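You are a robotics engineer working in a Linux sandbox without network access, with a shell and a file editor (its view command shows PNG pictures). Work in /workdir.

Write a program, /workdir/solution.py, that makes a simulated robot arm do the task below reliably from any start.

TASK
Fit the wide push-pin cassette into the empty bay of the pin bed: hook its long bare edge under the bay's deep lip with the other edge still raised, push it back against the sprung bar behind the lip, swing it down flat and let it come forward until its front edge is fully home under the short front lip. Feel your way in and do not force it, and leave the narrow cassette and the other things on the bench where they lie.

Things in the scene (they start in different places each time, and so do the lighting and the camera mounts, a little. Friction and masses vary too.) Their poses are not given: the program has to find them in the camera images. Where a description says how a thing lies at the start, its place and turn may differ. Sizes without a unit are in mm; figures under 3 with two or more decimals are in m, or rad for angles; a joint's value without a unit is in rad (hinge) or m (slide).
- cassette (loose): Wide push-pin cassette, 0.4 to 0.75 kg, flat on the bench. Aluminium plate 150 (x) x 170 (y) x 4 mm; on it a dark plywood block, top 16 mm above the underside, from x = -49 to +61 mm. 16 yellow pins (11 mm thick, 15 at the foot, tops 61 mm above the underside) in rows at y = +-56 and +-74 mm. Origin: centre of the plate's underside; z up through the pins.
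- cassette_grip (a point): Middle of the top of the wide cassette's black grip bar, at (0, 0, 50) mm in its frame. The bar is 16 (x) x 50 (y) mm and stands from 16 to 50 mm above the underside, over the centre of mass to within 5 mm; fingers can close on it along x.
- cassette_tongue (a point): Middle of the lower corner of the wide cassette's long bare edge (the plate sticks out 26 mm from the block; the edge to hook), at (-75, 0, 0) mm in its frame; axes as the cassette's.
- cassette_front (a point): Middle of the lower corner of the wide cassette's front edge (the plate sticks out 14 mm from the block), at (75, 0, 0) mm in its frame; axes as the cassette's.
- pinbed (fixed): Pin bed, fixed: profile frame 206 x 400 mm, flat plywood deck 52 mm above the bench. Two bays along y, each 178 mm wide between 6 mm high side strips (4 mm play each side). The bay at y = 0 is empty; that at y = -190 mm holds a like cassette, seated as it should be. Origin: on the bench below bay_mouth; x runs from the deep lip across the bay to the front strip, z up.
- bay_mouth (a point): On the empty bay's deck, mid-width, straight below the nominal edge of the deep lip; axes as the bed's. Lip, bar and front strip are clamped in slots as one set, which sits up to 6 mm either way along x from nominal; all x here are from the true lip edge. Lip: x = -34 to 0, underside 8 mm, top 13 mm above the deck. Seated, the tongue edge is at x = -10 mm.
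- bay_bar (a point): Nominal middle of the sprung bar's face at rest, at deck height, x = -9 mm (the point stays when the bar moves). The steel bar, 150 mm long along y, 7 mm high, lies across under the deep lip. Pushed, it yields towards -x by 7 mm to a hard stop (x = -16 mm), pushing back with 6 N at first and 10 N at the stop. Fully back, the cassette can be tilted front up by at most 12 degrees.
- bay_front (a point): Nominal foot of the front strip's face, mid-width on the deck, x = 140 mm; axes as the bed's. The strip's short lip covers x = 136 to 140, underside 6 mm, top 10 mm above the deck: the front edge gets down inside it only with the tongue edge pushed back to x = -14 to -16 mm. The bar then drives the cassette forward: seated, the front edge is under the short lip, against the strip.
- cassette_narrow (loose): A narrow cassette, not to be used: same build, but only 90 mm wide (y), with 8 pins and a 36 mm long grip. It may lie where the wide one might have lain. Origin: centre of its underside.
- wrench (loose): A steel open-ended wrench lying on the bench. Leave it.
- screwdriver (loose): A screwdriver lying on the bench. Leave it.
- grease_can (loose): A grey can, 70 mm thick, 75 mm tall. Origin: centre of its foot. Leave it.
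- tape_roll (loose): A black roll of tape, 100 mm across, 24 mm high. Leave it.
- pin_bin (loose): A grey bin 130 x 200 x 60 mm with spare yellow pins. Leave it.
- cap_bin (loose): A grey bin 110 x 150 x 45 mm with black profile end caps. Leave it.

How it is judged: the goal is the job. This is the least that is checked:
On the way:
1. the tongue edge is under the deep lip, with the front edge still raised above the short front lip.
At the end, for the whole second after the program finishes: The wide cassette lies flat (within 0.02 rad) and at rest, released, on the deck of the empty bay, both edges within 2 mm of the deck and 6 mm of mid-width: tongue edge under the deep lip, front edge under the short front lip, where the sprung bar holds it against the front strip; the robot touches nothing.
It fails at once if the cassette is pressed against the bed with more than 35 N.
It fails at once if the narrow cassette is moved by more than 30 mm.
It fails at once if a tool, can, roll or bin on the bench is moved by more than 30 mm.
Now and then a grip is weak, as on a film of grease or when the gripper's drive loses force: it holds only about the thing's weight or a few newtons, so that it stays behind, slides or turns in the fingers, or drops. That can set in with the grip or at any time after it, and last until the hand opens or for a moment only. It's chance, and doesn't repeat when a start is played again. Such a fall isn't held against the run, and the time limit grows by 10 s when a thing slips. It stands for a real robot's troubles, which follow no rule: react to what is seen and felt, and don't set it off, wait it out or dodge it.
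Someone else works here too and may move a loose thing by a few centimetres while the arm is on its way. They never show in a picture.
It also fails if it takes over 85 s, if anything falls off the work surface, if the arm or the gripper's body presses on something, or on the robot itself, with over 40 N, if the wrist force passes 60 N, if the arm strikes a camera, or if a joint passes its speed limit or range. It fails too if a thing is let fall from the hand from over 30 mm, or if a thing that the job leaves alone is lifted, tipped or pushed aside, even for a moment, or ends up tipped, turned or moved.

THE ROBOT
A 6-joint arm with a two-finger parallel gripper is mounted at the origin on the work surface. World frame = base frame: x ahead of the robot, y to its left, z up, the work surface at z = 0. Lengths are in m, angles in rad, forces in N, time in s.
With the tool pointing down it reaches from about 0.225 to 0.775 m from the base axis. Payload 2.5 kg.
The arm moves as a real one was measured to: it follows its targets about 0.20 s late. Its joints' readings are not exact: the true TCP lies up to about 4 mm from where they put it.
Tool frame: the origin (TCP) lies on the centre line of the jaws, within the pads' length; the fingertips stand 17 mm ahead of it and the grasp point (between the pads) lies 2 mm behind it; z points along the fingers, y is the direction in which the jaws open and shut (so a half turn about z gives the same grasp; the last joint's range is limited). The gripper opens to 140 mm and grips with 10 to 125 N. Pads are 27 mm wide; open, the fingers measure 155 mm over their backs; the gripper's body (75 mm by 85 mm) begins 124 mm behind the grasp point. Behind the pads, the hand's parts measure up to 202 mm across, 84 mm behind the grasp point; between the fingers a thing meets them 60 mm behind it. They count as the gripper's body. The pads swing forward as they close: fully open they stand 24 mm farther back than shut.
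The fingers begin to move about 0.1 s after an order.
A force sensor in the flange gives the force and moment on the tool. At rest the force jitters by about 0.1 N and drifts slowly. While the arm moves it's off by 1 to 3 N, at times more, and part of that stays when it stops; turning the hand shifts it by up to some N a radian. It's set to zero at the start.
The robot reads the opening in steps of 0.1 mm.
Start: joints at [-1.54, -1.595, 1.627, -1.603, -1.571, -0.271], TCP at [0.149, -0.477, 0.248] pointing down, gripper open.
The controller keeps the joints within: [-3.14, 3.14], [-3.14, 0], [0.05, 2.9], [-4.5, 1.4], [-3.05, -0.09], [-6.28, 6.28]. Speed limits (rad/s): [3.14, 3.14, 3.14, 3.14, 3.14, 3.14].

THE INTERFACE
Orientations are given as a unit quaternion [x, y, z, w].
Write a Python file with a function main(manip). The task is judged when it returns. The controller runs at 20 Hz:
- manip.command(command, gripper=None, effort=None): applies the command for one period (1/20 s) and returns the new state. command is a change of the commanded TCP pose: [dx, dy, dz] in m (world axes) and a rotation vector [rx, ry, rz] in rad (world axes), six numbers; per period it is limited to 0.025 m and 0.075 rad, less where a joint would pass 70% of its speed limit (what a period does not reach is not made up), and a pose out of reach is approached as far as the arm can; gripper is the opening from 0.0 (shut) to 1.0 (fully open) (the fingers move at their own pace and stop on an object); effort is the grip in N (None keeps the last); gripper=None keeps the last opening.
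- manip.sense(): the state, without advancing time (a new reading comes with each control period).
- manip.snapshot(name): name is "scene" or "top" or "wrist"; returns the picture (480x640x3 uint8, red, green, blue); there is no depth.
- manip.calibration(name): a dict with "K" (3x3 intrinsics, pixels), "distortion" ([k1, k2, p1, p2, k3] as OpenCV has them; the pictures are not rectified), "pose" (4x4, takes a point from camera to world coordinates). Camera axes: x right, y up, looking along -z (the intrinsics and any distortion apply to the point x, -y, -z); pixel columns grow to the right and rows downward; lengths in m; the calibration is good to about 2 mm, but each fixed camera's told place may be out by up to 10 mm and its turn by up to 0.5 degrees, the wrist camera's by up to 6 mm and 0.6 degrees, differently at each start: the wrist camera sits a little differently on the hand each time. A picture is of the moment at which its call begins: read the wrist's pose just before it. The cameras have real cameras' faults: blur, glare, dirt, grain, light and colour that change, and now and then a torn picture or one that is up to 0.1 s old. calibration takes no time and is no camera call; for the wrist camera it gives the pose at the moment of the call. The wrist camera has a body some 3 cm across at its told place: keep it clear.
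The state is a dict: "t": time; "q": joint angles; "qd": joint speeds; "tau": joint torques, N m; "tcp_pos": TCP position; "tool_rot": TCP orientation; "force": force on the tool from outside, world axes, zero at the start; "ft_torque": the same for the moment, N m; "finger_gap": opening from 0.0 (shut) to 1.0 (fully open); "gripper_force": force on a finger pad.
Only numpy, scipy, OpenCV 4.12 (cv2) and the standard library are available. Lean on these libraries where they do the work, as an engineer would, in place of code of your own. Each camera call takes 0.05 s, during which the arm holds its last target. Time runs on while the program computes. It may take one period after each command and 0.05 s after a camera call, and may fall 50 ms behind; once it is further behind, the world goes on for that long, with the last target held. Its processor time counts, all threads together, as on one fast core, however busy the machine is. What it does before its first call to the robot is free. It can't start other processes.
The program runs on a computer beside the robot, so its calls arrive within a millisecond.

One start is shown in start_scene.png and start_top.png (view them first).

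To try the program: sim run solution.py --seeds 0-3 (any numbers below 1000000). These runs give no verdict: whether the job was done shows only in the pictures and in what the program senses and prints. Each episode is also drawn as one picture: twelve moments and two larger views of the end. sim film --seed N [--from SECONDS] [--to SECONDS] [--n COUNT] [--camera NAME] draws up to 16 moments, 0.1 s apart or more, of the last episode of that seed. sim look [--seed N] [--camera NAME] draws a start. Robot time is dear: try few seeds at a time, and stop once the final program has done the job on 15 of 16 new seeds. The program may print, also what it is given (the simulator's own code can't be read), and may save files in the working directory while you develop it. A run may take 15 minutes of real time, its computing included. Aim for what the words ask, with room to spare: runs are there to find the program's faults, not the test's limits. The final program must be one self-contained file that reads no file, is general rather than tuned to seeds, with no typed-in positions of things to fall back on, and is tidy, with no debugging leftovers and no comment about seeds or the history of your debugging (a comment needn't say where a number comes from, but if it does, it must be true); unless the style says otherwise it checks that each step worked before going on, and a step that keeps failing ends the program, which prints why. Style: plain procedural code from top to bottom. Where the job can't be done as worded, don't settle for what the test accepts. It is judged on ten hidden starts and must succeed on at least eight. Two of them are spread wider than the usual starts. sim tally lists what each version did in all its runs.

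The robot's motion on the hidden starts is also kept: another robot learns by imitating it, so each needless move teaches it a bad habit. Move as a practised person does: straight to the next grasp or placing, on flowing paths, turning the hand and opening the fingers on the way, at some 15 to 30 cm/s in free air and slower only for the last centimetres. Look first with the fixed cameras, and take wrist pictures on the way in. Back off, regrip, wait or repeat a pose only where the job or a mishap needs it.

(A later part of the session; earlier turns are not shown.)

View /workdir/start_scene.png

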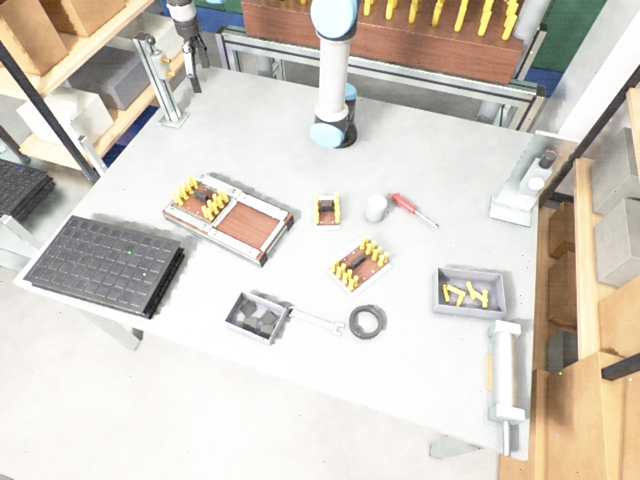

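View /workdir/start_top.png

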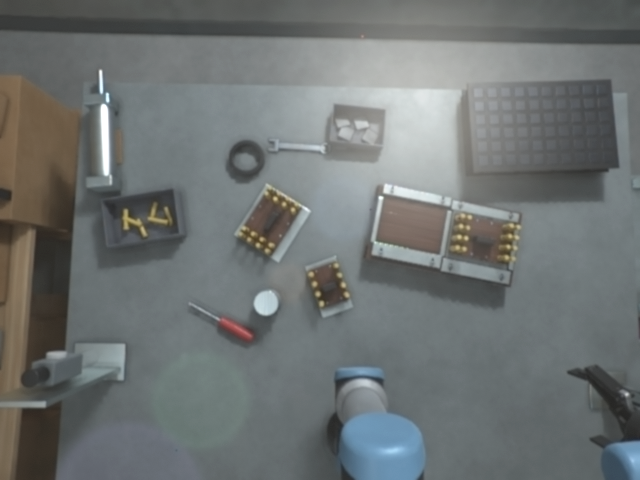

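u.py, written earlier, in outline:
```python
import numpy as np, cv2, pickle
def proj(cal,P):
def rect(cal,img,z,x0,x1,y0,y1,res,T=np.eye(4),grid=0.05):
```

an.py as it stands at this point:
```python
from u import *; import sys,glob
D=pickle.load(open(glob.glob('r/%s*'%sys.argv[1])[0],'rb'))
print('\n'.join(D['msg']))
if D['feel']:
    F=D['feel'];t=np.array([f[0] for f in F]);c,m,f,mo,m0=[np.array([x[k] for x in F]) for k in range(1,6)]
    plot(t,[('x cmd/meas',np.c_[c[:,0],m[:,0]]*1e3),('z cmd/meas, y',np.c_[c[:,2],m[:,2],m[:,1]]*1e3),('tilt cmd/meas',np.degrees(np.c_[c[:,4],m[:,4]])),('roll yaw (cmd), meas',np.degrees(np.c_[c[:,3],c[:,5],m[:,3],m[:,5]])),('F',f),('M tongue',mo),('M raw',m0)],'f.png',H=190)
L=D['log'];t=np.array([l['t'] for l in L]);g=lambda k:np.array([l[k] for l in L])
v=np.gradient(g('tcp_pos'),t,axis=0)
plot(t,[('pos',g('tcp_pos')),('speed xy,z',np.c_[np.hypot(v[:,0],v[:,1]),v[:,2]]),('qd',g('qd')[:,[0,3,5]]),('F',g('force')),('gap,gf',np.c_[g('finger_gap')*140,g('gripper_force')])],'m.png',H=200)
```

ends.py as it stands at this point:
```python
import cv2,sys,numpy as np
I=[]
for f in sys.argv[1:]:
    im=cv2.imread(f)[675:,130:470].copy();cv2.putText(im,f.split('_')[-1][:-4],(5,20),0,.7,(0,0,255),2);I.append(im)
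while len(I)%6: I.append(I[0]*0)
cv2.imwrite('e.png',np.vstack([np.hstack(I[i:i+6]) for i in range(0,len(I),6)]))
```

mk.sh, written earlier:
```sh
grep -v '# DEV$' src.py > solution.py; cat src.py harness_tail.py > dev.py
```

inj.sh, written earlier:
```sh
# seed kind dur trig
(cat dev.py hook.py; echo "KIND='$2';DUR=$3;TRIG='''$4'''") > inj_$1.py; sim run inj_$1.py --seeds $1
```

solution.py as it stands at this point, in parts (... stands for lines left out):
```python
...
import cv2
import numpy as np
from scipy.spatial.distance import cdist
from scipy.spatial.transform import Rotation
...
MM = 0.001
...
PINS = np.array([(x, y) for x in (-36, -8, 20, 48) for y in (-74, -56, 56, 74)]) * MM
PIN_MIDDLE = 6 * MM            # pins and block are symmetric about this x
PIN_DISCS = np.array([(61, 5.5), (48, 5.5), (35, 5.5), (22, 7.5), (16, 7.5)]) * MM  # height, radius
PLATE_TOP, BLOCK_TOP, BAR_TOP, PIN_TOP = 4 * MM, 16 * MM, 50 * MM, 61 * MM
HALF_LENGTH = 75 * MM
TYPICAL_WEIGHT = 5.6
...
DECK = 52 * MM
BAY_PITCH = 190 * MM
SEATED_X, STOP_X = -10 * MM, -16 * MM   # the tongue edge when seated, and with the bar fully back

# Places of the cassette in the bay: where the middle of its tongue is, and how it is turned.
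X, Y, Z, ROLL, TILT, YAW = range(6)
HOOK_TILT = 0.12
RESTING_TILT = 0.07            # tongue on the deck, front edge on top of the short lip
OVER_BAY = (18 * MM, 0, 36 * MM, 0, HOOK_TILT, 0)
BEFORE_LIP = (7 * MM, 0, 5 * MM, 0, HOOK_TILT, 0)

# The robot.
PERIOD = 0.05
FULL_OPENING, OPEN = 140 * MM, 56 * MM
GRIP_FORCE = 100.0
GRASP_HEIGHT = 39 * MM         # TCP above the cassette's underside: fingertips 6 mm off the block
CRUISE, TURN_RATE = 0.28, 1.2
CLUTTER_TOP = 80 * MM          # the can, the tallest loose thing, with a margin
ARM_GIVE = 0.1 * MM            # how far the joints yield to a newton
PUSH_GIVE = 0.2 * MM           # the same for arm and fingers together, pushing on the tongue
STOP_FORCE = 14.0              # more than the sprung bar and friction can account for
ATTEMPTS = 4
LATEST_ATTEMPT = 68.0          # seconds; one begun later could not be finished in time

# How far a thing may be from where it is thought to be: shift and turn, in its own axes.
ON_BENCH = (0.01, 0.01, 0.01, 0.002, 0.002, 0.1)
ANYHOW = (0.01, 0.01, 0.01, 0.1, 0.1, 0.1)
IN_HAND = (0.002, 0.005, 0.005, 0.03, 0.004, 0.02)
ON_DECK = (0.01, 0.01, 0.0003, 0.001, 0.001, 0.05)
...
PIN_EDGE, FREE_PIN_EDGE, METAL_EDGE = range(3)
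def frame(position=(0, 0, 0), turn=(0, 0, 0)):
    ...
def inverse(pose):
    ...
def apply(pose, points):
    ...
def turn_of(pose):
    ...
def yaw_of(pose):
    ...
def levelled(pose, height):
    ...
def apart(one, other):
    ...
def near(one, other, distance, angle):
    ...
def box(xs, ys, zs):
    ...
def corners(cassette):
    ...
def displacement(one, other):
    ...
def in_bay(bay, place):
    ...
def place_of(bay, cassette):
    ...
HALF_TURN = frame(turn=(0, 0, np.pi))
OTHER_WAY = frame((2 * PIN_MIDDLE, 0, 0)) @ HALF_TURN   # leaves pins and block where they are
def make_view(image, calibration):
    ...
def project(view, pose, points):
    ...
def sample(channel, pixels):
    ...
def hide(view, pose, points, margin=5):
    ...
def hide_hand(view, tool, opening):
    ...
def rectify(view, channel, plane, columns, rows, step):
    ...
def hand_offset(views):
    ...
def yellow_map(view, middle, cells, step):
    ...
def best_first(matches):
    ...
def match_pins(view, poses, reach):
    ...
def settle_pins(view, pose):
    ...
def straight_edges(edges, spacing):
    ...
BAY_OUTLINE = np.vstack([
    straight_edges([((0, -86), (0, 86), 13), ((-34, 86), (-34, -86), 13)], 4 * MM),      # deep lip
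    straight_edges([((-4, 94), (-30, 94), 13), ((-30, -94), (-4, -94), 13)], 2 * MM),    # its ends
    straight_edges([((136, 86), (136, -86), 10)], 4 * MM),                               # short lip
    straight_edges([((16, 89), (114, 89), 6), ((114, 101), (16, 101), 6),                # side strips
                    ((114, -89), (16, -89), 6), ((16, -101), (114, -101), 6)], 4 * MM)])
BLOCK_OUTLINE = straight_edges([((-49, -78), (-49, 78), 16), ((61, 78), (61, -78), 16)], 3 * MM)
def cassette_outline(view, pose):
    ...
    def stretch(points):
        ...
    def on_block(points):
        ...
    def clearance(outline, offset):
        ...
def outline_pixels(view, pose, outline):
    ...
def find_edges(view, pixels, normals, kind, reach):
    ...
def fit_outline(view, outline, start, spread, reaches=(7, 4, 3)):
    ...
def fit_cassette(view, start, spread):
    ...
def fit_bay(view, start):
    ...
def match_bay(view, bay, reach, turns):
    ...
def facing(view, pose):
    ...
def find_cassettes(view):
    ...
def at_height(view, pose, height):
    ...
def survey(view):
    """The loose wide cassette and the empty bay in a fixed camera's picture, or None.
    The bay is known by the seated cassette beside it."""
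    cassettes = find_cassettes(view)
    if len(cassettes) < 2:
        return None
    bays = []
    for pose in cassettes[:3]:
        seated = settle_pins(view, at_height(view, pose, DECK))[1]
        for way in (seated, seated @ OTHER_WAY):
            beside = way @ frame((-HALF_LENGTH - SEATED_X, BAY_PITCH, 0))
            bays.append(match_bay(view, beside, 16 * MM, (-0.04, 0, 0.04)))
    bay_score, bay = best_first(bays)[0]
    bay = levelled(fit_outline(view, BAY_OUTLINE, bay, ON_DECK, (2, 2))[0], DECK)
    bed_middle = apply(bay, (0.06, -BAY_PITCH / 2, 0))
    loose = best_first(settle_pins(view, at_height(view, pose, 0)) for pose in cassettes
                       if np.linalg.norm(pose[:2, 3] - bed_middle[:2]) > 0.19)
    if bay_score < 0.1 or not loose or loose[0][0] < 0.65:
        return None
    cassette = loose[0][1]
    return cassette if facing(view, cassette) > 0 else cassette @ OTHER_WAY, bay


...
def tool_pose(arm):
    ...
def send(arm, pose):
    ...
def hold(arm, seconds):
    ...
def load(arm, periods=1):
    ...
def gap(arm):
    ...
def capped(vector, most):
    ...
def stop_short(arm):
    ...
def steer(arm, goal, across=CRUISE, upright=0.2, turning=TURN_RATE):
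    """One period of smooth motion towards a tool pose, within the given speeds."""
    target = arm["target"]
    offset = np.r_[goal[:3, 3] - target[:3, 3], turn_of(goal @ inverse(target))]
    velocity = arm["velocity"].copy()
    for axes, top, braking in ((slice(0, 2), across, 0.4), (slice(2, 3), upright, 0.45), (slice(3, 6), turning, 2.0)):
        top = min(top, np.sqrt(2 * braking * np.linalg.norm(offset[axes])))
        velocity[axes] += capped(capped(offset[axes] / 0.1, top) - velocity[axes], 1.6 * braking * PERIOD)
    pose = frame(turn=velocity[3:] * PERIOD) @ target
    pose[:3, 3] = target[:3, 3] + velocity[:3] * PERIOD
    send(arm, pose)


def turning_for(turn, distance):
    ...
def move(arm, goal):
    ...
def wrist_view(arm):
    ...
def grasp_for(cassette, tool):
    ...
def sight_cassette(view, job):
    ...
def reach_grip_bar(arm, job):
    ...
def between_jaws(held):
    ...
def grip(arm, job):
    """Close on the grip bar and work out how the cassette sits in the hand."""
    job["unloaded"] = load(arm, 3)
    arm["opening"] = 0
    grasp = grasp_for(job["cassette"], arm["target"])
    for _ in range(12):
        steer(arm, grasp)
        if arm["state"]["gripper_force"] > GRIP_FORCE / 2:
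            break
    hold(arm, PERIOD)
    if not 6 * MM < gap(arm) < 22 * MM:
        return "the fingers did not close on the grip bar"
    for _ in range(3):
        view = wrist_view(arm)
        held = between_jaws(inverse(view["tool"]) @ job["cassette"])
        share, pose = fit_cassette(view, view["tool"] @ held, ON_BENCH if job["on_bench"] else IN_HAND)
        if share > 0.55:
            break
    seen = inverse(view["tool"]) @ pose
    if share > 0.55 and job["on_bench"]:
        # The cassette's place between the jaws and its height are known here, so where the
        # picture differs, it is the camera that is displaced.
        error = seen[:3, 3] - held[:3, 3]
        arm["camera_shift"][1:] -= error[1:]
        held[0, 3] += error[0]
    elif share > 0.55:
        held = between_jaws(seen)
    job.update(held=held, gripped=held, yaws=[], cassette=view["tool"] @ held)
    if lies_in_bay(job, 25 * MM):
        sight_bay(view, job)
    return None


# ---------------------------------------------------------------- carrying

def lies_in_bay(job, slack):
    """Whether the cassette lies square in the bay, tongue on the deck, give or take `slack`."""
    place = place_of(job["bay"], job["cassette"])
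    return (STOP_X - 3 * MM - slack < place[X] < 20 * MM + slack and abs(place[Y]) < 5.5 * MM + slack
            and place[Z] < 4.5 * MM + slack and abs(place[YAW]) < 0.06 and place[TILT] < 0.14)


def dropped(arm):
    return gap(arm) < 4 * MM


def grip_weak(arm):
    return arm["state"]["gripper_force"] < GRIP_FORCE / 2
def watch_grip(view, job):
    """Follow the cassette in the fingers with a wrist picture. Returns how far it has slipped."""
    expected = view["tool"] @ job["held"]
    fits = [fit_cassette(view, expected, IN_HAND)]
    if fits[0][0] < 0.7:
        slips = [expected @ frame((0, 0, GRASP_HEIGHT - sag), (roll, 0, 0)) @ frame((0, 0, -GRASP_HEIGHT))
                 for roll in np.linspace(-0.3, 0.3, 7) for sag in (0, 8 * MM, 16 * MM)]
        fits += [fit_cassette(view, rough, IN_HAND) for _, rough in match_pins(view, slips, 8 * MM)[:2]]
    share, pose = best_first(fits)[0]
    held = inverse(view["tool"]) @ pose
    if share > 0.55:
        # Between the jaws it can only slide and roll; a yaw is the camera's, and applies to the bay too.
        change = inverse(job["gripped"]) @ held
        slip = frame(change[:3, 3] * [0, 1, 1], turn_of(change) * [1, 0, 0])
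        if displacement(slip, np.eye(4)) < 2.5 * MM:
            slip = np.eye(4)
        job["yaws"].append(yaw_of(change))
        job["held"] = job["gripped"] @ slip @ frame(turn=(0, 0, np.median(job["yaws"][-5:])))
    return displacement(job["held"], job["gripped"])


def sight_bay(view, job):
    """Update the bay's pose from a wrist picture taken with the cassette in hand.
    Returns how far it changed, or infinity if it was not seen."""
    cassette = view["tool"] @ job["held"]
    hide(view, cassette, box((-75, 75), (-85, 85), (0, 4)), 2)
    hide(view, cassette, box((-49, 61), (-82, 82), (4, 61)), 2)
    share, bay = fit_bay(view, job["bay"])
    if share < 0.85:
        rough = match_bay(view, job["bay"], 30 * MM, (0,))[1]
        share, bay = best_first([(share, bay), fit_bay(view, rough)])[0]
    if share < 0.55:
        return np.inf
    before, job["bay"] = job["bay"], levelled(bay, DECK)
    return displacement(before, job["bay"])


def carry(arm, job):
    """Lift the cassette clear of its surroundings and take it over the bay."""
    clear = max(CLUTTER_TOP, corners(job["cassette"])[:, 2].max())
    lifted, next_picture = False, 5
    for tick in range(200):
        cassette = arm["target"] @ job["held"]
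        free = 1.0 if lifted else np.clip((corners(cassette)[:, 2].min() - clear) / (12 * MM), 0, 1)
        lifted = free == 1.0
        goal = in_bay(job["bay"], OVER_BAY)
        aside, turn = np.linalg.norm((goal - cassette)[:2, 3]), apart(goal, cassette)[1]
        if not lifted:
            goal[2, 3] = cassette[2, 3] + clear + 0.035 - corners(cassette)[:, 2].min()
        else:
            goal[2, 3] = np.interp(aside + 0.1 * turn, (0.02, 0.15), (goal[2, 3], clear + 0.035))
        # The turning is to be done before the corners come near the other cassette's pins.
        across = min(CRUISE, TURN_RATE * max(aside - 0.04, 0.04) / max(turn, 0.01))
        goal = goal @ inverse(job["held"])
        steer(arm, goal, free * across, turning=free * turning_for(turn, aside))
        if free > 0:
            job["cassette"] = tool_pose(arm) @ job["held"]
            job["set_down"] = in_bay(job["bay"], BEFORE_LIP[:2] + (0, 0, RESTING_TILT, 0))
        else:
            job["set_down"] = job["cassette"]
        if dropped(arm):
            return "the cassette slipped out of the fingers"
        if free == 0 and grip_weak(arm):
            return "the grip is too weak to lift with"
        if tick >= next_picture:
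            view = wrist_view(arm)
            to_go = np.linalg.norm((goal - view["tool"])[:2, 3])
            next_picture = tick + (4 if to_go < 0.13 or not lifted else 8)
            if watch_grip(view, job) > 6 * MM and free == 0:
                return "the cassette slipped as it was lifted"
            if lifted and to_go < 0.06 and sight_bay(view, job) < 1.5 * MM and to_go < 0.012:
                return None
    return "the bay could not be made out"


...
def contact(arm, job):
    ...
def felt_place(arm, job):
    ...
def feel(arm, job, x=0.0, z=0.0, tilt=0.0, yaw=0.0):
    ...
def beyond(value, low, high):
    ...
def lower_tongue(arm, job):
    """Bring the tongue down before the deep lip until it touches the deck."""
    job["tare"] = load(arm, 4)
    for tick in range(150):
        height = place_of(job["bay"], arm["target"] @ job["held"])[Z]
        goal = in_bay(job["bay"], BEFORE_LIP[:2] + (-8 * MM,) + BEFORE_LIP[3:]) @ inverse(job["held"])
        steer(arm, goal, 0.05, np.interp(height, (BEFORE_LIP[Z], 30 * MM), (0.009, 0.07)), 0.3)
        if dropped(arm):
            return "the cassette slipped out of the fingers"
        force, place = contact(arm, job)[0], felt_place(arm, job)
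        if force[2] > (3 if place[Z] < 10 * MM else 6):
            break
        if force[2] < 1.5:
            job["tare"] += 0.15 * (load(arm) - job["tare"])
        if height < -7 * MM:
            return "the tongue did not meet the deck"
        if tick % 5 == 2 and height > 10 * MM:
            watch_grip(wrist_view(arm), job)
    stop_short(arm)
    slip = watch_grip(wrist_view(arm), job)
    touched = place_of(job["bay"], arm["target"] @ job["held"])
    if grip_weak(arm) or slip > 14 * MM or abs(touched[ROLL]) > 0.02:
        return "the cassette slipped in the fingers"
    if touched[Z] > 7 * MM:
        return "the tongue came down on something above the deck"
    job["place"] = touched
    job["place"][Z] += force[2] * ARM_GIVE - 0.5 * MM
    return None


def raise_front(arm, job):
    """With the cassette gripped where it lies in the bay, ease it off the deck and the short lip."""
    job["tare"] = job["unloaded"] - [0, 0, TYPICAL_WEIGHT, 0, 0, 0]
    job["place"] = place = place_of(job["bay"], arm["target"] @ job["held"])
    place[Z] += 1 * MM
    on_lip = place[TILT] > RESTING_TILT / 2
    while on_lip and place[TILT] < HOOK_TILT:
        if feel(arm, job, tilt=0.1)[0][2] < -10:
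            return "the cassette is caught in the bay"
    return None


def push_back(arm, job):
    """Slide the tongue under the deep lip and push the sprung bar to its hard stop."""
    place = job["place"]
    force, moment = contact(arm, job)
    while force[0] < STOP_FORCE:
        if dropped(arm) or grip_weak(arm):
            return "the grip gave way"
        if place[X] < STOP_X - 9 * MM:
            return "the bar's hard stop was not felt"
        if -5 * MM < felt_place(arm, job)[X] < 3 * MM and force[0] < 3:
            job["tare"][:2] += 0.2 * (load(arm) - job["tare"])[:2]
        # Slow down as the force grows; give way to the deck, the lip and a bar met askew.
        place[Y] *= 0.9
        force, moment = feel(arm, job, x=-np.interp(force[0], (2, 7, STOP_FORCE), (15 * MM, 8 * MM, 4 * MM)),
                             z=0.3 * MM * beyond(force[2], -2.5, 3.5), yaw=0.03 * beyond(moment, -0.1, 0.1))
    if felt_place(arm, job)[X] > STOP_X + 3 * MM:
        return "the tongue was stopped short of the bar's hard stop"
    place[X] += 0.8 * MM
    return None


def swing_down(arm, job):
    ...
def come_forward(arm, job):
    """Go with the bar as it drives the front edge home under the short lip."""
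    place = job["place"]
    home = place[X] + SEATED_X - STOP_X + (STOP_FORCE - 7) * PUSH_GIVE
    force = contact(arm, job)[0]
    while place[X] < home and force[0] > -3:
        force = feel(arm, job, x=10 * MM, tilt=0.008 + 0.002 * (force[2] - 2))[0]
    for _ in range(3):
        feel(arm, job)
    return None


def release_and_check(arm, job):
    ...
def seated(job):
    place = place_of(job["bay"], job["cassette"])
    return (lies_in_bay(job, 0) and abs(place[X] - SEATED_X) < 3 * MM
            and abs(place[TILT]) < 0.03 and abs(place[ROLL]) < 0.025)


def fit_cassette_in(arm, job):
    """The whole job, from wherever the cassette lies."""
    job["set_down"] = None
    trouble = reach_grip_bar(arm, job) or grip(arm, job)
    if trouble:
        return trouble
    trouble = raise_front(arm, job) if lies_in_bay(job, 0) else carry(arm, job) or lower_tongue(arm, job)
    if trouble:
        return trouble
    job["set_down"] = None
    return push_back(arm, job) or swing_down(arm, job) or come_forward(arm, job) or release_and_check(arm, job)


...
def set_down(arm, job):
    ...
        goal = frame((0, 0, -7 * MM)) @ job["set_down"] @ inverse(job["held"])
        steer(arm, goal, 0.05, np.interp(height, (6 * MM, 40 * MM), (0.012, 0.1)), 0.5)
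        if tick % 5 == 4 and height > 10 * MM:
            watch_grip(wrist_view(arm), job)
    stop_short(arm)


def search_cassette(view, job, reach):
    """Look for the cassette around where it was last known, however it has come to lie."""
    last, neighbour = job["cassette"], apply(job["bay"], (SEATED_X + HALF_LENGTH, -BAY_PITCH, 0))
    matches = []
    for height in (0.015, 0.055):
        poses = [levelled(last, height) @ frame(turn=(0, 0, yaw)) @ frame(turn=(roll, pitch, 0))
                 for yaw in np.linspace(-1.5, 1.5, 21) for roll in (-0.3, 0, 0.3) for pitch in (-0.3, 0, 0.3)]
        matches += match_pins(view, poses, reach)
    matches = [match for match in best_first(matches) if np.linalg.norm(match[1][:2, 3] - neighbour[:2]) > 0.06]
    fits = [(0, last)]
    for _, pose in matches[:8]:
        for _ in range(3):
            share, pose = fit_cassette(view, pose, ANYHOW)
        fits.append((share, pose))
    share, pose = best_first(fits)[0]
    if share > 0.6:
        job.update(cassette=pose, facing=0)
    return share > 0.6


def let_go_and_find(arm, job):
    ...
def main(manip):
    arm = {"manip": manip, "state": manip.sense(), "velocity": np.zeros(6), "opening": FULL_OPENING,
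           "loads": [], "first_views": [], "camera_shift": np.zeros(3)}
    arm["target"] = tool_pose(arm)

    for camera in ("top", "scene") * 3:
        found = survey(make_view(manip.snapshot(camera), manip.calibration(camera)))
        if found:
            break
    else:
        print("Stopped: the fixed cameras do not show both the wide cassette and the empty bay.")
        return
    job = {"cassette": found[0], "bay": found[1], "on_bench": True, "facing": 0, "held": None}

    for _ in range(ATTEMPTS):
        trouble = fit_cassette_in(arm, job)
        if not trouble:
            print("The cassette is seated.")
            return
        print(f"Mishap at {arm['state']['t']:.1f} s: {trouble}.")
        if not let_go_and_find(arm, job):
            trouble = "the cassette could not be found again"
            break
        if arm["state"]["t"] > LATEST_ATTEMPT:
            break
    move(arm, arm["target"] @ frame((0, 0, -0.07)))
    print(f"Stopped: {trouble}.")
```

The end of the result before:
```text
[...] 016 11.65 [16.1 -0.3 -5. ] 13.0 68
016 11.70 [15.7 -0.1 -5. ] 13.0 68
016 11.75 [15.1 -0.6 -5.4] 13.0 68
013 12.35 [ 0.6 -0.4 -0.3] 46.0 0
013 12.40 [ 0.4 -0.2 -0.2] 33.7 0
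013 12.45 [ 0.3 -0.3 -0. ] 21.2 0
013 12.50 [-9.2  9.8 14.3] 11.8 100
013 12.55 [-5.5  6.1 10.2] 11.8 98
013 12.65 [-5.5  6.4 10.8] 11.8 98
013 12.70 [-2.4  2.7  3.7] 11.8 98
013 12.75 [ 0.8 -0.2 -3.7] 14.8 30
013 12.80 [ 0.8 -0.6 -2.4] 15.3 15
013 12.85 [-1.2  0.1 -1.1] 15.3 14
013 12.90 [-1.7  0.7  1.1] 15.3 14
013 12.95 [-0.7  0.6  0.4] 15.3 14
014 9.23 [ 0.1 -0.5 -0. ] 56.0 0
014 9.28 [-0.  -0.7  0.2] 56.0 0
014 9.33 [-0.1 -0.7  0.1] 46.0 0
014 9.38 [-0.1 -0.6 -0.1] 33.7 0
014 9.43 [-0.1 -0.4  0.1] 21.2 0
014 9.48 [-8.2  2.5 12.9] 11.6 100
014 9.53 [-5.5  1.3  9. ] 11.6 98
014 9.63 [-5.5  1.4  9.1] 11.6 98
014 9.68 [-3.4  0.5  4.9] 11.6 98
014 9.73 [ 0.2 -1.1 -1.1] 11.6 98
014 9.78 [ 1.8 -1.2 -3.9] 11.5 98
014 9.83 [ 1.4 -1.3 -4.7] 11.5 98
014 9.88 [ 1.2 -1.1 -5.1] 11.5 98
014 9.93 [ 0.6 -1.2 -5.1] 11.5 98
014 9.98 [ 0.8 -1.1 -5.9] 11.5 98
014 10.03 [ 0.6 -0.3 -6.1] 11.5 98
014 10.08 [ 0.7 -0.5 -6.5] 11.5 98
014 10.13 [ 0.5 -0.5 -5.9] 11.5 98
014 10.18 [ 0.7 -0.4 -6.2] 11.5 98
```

```bash
cd /workdir; python3 - <<'E'
s=open('src.py').read()
def rep(a,b):
    global s
    assert s.count(a)==1,(s.count(a),a); s=s.replace(a,b)
rep('CRUISE, TURN_RATE = 0.28, 1.2\n','CRUISE, TURN_RATE = 0.28, 1.15\nBASE_BERTH = 0.28              # paths bend round the base axis at this distance\n')
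rep('ATTEMPTS = 4','ATTEMPTS = 5')
rep('''    pose = frame(turn=velocity[3:] * PERIOD) @ target
''','''    radius = np.linalg.norm(target[:2, 3])
    outward, berth = target[:2, 3] / radius, min(BASE_BERTH, np.linalg.norm(goal[:2, 3]))
    velocity[:2] += outward * max(0, 4 * min(0, berth - radius) - velocity[:2] @ outward)
    pose = frame(turn=velocity[3:] * PERIOD) @ target
''')
rep('''    """The loose wide cassette and the empty bay in a fixed camera's picture, or None.
    The bay is known by the seated cassette beside it."""''','''    """The poses of the loose wide cassette and the empty bay in a fixed camera's picture, or None.
    The bay is known by the seated cassette beside it."""''')
rep('''"facing": 0, "held": None}''','''"facing": 0.05, "held": None,
           "bay_seen": False}''')
rep('job.update(cassette=pose, facing=0)','job.update(cassette=pose, facing=0.05)')
rep('''    if lies_in_bay(job, 25 * MM):
        sight_bay(view, job)''','''    if np.linalg.norm(place_of(job["bay"], job["cassette"])[:2]) < 45 * MM:
        sight_bay(view, job)''')
a=s.index('def lies_in_bay');b=s.index('def dropped')
s=s[:a]+'''def lies_in_bay(job):
    """Whether the cassette lies between the bay's side strips, with its tongue on the deck."""
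    place = place_of(job["bay"], job["cassette"])
    return (job["bay_seen"] and STOP_X - 4 * MM < place[X] < 20 * MM and abs(place[Y]) < 6 * MM
            and place[Z] < 5.5 * MM and abs(place[YAW]) < 0.07 and place[TILT] < 0.14
            and (place[X] < 1 * MM or abs(place[ROLL]) < 0.02))


'''+s[b:]
s=s.replace('lies_in_bay(job, 0)','lies_in_bay(job)')
rep('''    before, job["bay"] = job["bay"], levelled(bay, DECK)
''','''    before = job["bay"]
    job.update(bay=levelled(bay, DECK), bay_seen=True)
''')
rep('''        if free > 0:
            job["cassette"] = tool_pose(arm) @ job["held"]
            job["set_down"] = in_bay(job["bay"], BEFORE_LIP[:2] + (0, 0, RESTING_TILT, 0))
        else:
            job["set_down"] = job["cassette"]
''','''        job["set_down"] = in_bay(job["bay"], RESTING) if free > 0 else job["cassette"]
        if free > 0 and arm["state"]["gripper_force"] > 5:
            job["cassette"] = tool_pose(arm) @ job["held"]
''')
rep('''BEFORE_LIP = (7 * MM, 0, 5 * MM, 0, HOOK_TILT, 0)
''','''INTO_DECK = (7 * MM, 0, -8 * MM, 0, HOOK_TILT, 0)    # aimed at until the deck is felt
RESTING = (7 * MM, 0, 0, 0, RESTING_TILT, 0)
''')
rep('in_bay(job["bay"], BEFORE_LIP[:2] + (-8 * MM,) + BEFORE_LIP[3:])','in_bay(job["bay"], INTO_DECK)')
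rep('(BEFORE_LIP[Z], 30 * MM)','(5 * MM, 30 * MM)')
rep('height < -7 * MM','height < INTO_DECK[Z] + 1 * MM')
a=s.index('def raise_front');b=s.index('def push_back')
s=s[:a]+'''def raise_front(arm, job):
    """With the cassette gripped where it lies in the bay, ease it off the deck and, if its front
    edge rests on the short lip, raise that and square the cassette up."""
    job["tare"] = job["unloaded"] - [0, 0, TYPICAL_WEIGHT, 0, 0, 0]
    job["place"] = place = place_of(job["bay"], arm["target"] @ job["held"])
    place[Z] += 1 * MM
    goal = place.copy()
    if place[TILT] > RESTING_TILT / 2:
        goal[[Y, TILT, YAW]] = 0, HOOK_TILT, 0
    for on_the_way in np.linspace(place.copy(), goal, 12):
        place[:] = on_the_way
        force = feel(arm, job)[0]
        if force[2] < -10 or abs(force[1]) > 12:
            return "the cassette is caught in the bay"
    return None


'''+s[b:]
rep('''        place[Y] *= 0.9
''','')
rep('''    force = contact(arm, job)[0]
    while place[X] < home and force[0] > -3:
        force = feel(arm, job, x=10 * MM, tilt=0.008 + 0.002 * (force[2] - 2))[0]
    for _ in range(3):
        feel(arm, job)
    return None
''','''    force = contact(arm, job)[0]
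    # The push has bent the fingers; as they spring back, the front edge would press on the deck.
    place[TILT] += 0.007
    while place[X] < home and force[0] > -3:
        force = feel(arm, job, x=10 * MM, tilt=0.006 + 0.002 * (force[2] - 1))[0]
    for _ in range(3):
        feel(arm, job)
''')
rep('''    job["set_down"] = None
    trouble = reach_grip_bar''','''    job["set_down"] = None
    if seated(job):
        return release_and_check(arm, job)
    trouble = reach_grip_bar''')
rep('''    return push_back(arm, job) or swing_down(arm, job) or come_forward(arm, job) or release_and_check(arm, job)
''','''    trouble = push_back(arm, job) or swing_down(arm, job)
    if trouble:
        return trouble
    come_forward(arm, job)
    return release_and_check(arm, job)
''')
a=s.index('def search_cassette');b=s.index('    share, pose = best_first(fits)[0]\n    LOG(\'search')
s=s[:a]+'''def variations(pose, rises, yaws, tilts):
    return [frame((0, 0, rise)) @ pose @ frame(turn=(0, 0, yaw)) @ frame(turn=(roll, pitch, 0))
            for rise in rises for yaw in yaws for roll in tilts for pitch in tilts]


def search_cassette(view, job, reach):
    """Look for the cassette around where it was last known, however it has come to lie."""
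    last, neighbour = job["cassette"], apply(job["bay"], (SEATED_X + HALF_LENGTH, -BAY_PITCH, 0))
    guesses = variations(levelled(last, 0), (0.015, 0.055), np.linspace(-1.5, 1.5, 21), (-0.3, 0, 0.3))
    matches = [pose for _, pose in match_pins(view, guesses, reach)
               if np.linalg.norm(pose[:2, 3] - neighbour[:2]) > 0.06]
    fits = [(0, last)]
    for rough in matches[:9:2]:
        finer = variations(rough, (-0.02, 0, 0.02), (-0.06, 0, 0.06), (-0.15, 0, 0.15))
        for _, pose in match_pins(view, finer, 35 * MM)[:2]:
            for _ in range(3):
                share, pose = fit_cassette(view, pose, ANYHOW)
            fits.append((share, pose))
        if best_first(fits)[0][0] > 0.8:
            break
'''+s[b:]
rep("[round(m[0], 2) for m in matches[:8]], ","")
open('src.py','w').write(s)
E
sh mk.sh; cat > t6.py <<'E'
from u import *; import glob, time, dev as V
from scipy.spatial.transform import Rotation as Ro
rng=np.random.default_rng(0)
for k,t0,c0,bay in (('013',9.75,(.477,-.172,-5.8),(.3736,-.3,-5.8)),('015',9.4,(.412,.108,-33),(.352,-.353,-9.5))):
    D=pickle.load(open(glob.glob('r/%s*'%k)[0],'rb'))
    n,s,c,im=min(D['pics'],key=lambda p:abs(p[1]['t']-t0))
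    tool=V.frame(s['tcp_pos'],Ro.from_quat(s['tool_rot']).as_rotvec());v=V.make_view(im,c);V.hide_hand(v,tool,.056)
    for i in range(6):
        job={'bay':V.frame((*bay[:2],.052),(0,0,np.radians(bay[2]))),'cassette':V.frame((*(c0[:2]+rng.uniform(-.085,.085,2)),0.1),(0,0,np.radians(c0[2])+rng.uniform(-.5,.5)))}
        t=time.process_time();r=V.search_cassette(v,job,.1);print(r,'%.2f'%(time.process_time()-t),V._D['msg'][-1])
E
OMP_NUM_THREADS=1 python3 t6.py
sh inj.sh 13 open 3 "len(_D['feel'])>36"; sh inj.sh 14 open 3 "len(_D['feel'])>72"; sh inj.sh 15 open 1 "s['tcp_pos'][2]>0.14"
```

```text
True 1.16 0.00 search [0.0, 0.78, 0.78, 0.21, 0.22, 0.23, 0.22, 0.32, 0.31, 0.22, 0.21] [477.36, -172.33, 37.9, -26.76, 0.83, -5.87]
True 1.14 0.00 search [0.0, 0.43, 0.44, 0.78, 0.77, 0.43, 0.43, 0.78, 0.78, 0.42, 0.43] [477.38, -172.35, 37.89, -26.78, 0.81, -5.86]
True 1.12 0.00 search [0.0, 0.78, 0.77, 0.44, 0.44, 0.78, 0.78, 0.51, 0.5, 0.78, 0.78] [477.37, -172.33, 37.94, -26.74, 0.81, -5.86]
True 1.20 0.00 search [0.0, 0.78, 0.78, 0.69, 0.51, 0.52, 0.5, 0.0, 0.0, 0.0, 0.0] [477.36, -172.38, 37.97, -26.77, 0.82, -5.87]
True 1.25 0.00 search [0.0, 0.22, 0.21, 0.78, 0.78, 0.22, 0.22, 0.24, 0.21, 0.44, 0.35] [477.36, -172.36, 37.92, -26.78, 0.83, -5.86]
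True 1.22 0.00 search [0.0, 0.78, 0.78, 0.79, 0.79, 0.78, 0.77, 0.77, 0.78, 0.71, 0.7] [477.39, -172.3, 37.86, -26.74, 0.81, -5.87]
True 0.72 0.00 search [0.0, 0.81, 0.85] [413.02, 107.47, 39.98, 8.59, -23.6, -32.45]
True 0.65 0.00 search [0.0, 0.84, 0.85] [413.13, 107.44, 40.14, 8.66, -23.87, -32.49]
True 0.64 0.00 search [0.0, 0.84, 0.84] [413.19, 107.43, 40.21, 8.72, -24.04, -32.51]
True 0.64 0.00 search [0.0, 0.85, 0.85] [413.26, 107.4, 40.43, 8.76, -24.24, -32.52]
True 0.65 0.00 search [0.0, 0.83, 0.84] [413.12, 107.43, 40.06, 8.65, -23.87, -32.49]
True 0.68 0.00 search [0.0, 0.82, 0.84] [409.91, 108.72, 37.64, 7.34, -19.24, -31.29]
seed 13: ran (22.61 s, 0.21 s of it while the program computed)
  peaks (forces smoothed over 0.04 s; joint_speed as a share of its limit): {'wrist_N': 18.56, 'joint_speed': 0.25}; upsets: ['cassette was moved 32 mm at 2.2 s']
  printed:
    [11.7] Mishap at 11.7 s: the grip gave way.
    [21.3] The cassette is seated.
    saved r/017_372b.pkl
seed 13 drawn, picture: /workdir/pics/film_20_13.png
1 run
seed 14: ran (22.86 s, 0.21 s of it while the program computed)
  peaks (forces smoothed over 0.04 s; joint_speed as a share of its limit): {'wrist_N': 16.63, 'joint_speed': 0.38}
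  printed:
    [15.2] Mishap at 15.2 s: the grip gave way.
    [21.5] The cassette is seated.
    saved r/018_8c2d.pkl
seed 14 drawn, picture: /workdir/pics/film_21_14.png
1 run
seed 15: ran (18.63 s, 0.18 s of it while the program computed)
  peaks (forces smoothed over 0.04 s; joint_speed as a share of its limit): {'wrist_N': 16.01, 'joint_speed': 0.37}
  printed:
    [17.3] The cassette is seated.
    saved r/019_0443.pkl
seed 15 drawn, picture: /workdir/pics/film_22_15.png
1 run
```

```bash
cd /workdir; for k in 019 018 017; do echo == $k; python3 an.py $k | sed -n '/INJECT/,$p' | cut -c1-200; cp f.png f$k.png; done; python3 ends.py pics/film_1[6-9]_*.png pics/film_2[0-2]_*.png
```

View /workdir/f017.png

View /workdir/f018.png

```text
== 019
5.63 INJECT [0.611 0.038 0.142]
5.88 watch 0.945 [-0.18, -0.35, -10.52, -0.41, -0.02, 0.19]
6.33 watch 0.950 [0.0, -0.49, -10.78, -0.54, -0.13, 0.26]
6.78 watch 0.994 [-0.36, -0.53, -11.29, -0.48, 0.01, 0.06]
7.23 watch 0.994 [-0.89, -0.24, -11.11, -0.26, 0.2, -0.31]
7.68 watch 0.944 [-1.23, -0.43, -10.61, -0.45, 0.42, -0.51]
7.93 watch 0.938 [-0.96, -0.26, -10.51, -0.29, 0.31, -0.37]
8.18 watch 0.927 [-0.9, -0.22, -9.64, -0.26, 0.32, -0.34]
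8.18 bay 0.929 [458.31, -277.73, 52.01, -0.0, 0.0, -10.57]
8.43 watch 0.927 [-0.88, -0.25, -9.12, -0.31, 0.29, -0.36]
8.43 bay 0.929 [458.25, -277.6, 52.01, -0.0, 0.0, -10.6]
8.68 watch 0.922 [-0.84, -0.28, -9.18, -0.32, 0.29, -0.33]
8.68 bay 1.000 [458.29, -277.33, 52.02, -0.01, -0.0, -10.48]
8.88 watch 0.911 [-0.86, -0.3, -9.2, -0.33, 0.29, -0.34]
9.18 watch 0.894 [-0.9, -0.32, -9.2, -0.37, 0.32, -0.33]
10.28 touch [0.3 2.2 4.5] [  6.9   0.3   2.    0.6 119.6   0. ]
10.28 watch 0.888 [-1.06, -0.43, -9.55, -0.61, 0.4, -0.48]
10.28 touched [ 7.0e+00  1.0e-01  2.7e+00 -4.1e+00  1.2e+02  0.0e+00] 0.010
12.68 stop [14.6 -0.5  0.7] [-1.680e+01  1.000e-01  3.200e+00 -4.400e+00  1.246e+02 -3.100e+00]
15.33 swung [12.8  2.8  7.2] 3.967 [-16.6   0.3   3.3  -4.4 -18.6  -4.1]
17.28 sight 0.864 [521.67, -290.14, 54.31, -0.39, 0.5, -10.39] 0.17169978
17.28 seated? [-10.3  -1.2   3.   -6.8  -8.7   1.7]
17.28 PRINT The cassette is seated.
== 018
15.01 INJECT [ 0.565 -0.229  0.101]
15.16 PRINT Mishap at 15.2 s: the grip gave way.
15.56 sight 0.876 [569.39, -228.51, 55.02, -0.49, -1.88, 8.36] 0.11642648
15.56 seated? [-13.5  -0.4   0.6  -8.6  32.8  -1.6]
15.66 sight 0.874 [569.26, -228.51, 54.94, -0.47, -1.76, 8.33] 0.12347343
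15.91 sight 0.881 [569.23, -228.68, 55.17, -0.6, -1.71, 8.31] 0.11860855
16.61 grip 0.883 [0.06, -0.0, 39.35, -179.99, -0.0, 90.0] [0.78, -0.39, 40.34, -179.27, -0.1, 90.2] 0.012
16.61 bay 0.944 [508.9, -235.92, 51.99, -0.01, -0.0, 8.65]
18.06 stop [14.9 -2.3  1.2] [-17.1  -0.7   0.7   1.9  33.9  -5.4]
19.56 swung [12.  -0.6  6.9] 2.970 [-17.2  -0.8   1.    1.5 -21.4  -5.5]
21.51 sight 0.920 [573.83, -227.67, 53.28, -0.17, -0.77, 8.42] 0.10815788
21.51 seated? [-9.6 -1.3  0.3 -3.  13.5 -4. ]
21.51 PRINT The cassette is seated.
== 017
11.51 INJECT [ 0.517 -0.299  0.101]
11.66 PRINT Mishap at 11.7 s: the grip gave way.
12.06 sight 0.776 [527.4, -300.3, 58.96, -0.08, -3.46, -5.69] 0.22288908
12.06 seated? [-9.   1.1  2.4 -1.4 60.4 -1.1]
12.16 sight 0.846 [527.41, -300.37, 58.57, -0.11, -2.99, -5.48] 0.22921541
12.41 sight 0.875 [527.5, -300.4, 57.87, -0.21, -2.97, -5.63] 0.21012747
12.66 sight 0.869 [527.49, -300.63, 56.67, -0.25, -2.97, -5.57] 0.1941422
12.91 sight 0.881 [527.13, -300.9, 57.2, -0.45, -2.66, -5.44] 0.19418484
13.16 sight 0.887 [526.94, -301.18, 58.94, -0.52, -2.73, -5.28] 0.20145011
13.41 sight 0.927 [527.33, -301.06, 58.99, -0.5, -3.15, -5.38] 0.21175444
13.66 sight 0.915 [527.54, -300.79, 58.9, -0.39, -3.11, -5.45] 0.2127313
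14.51 grip 0.914 [-0.1, -0.0, 39.53, -179.97, 0.0, -90.0] [-0.03, -0.68, 40.53, 179.78, 0.08, -90.0] 0.012
14.51 bay 0.972 [461.29, -295.27, 52.05, 0.0, -0.0, -5.79]
16.56 stop [15.3  1.6 -0.4] [-17.    0.5   2.4  -9.8 123.8   4.3]
19.31 swung [13.6  3.7  6.2] 2.784 [-16.8   0.6   2.6 -10.  -22.7   4.9]
21.26 sight 0.911 [526.35, -301.05, 53.28, -0.47, 0.73, -5.51] 0.20799084
21.26 seated? [ -9.7   0.5   2.2  -8.2 -12.7   4.8]
21.26 PRINT The cassette is seated.
```

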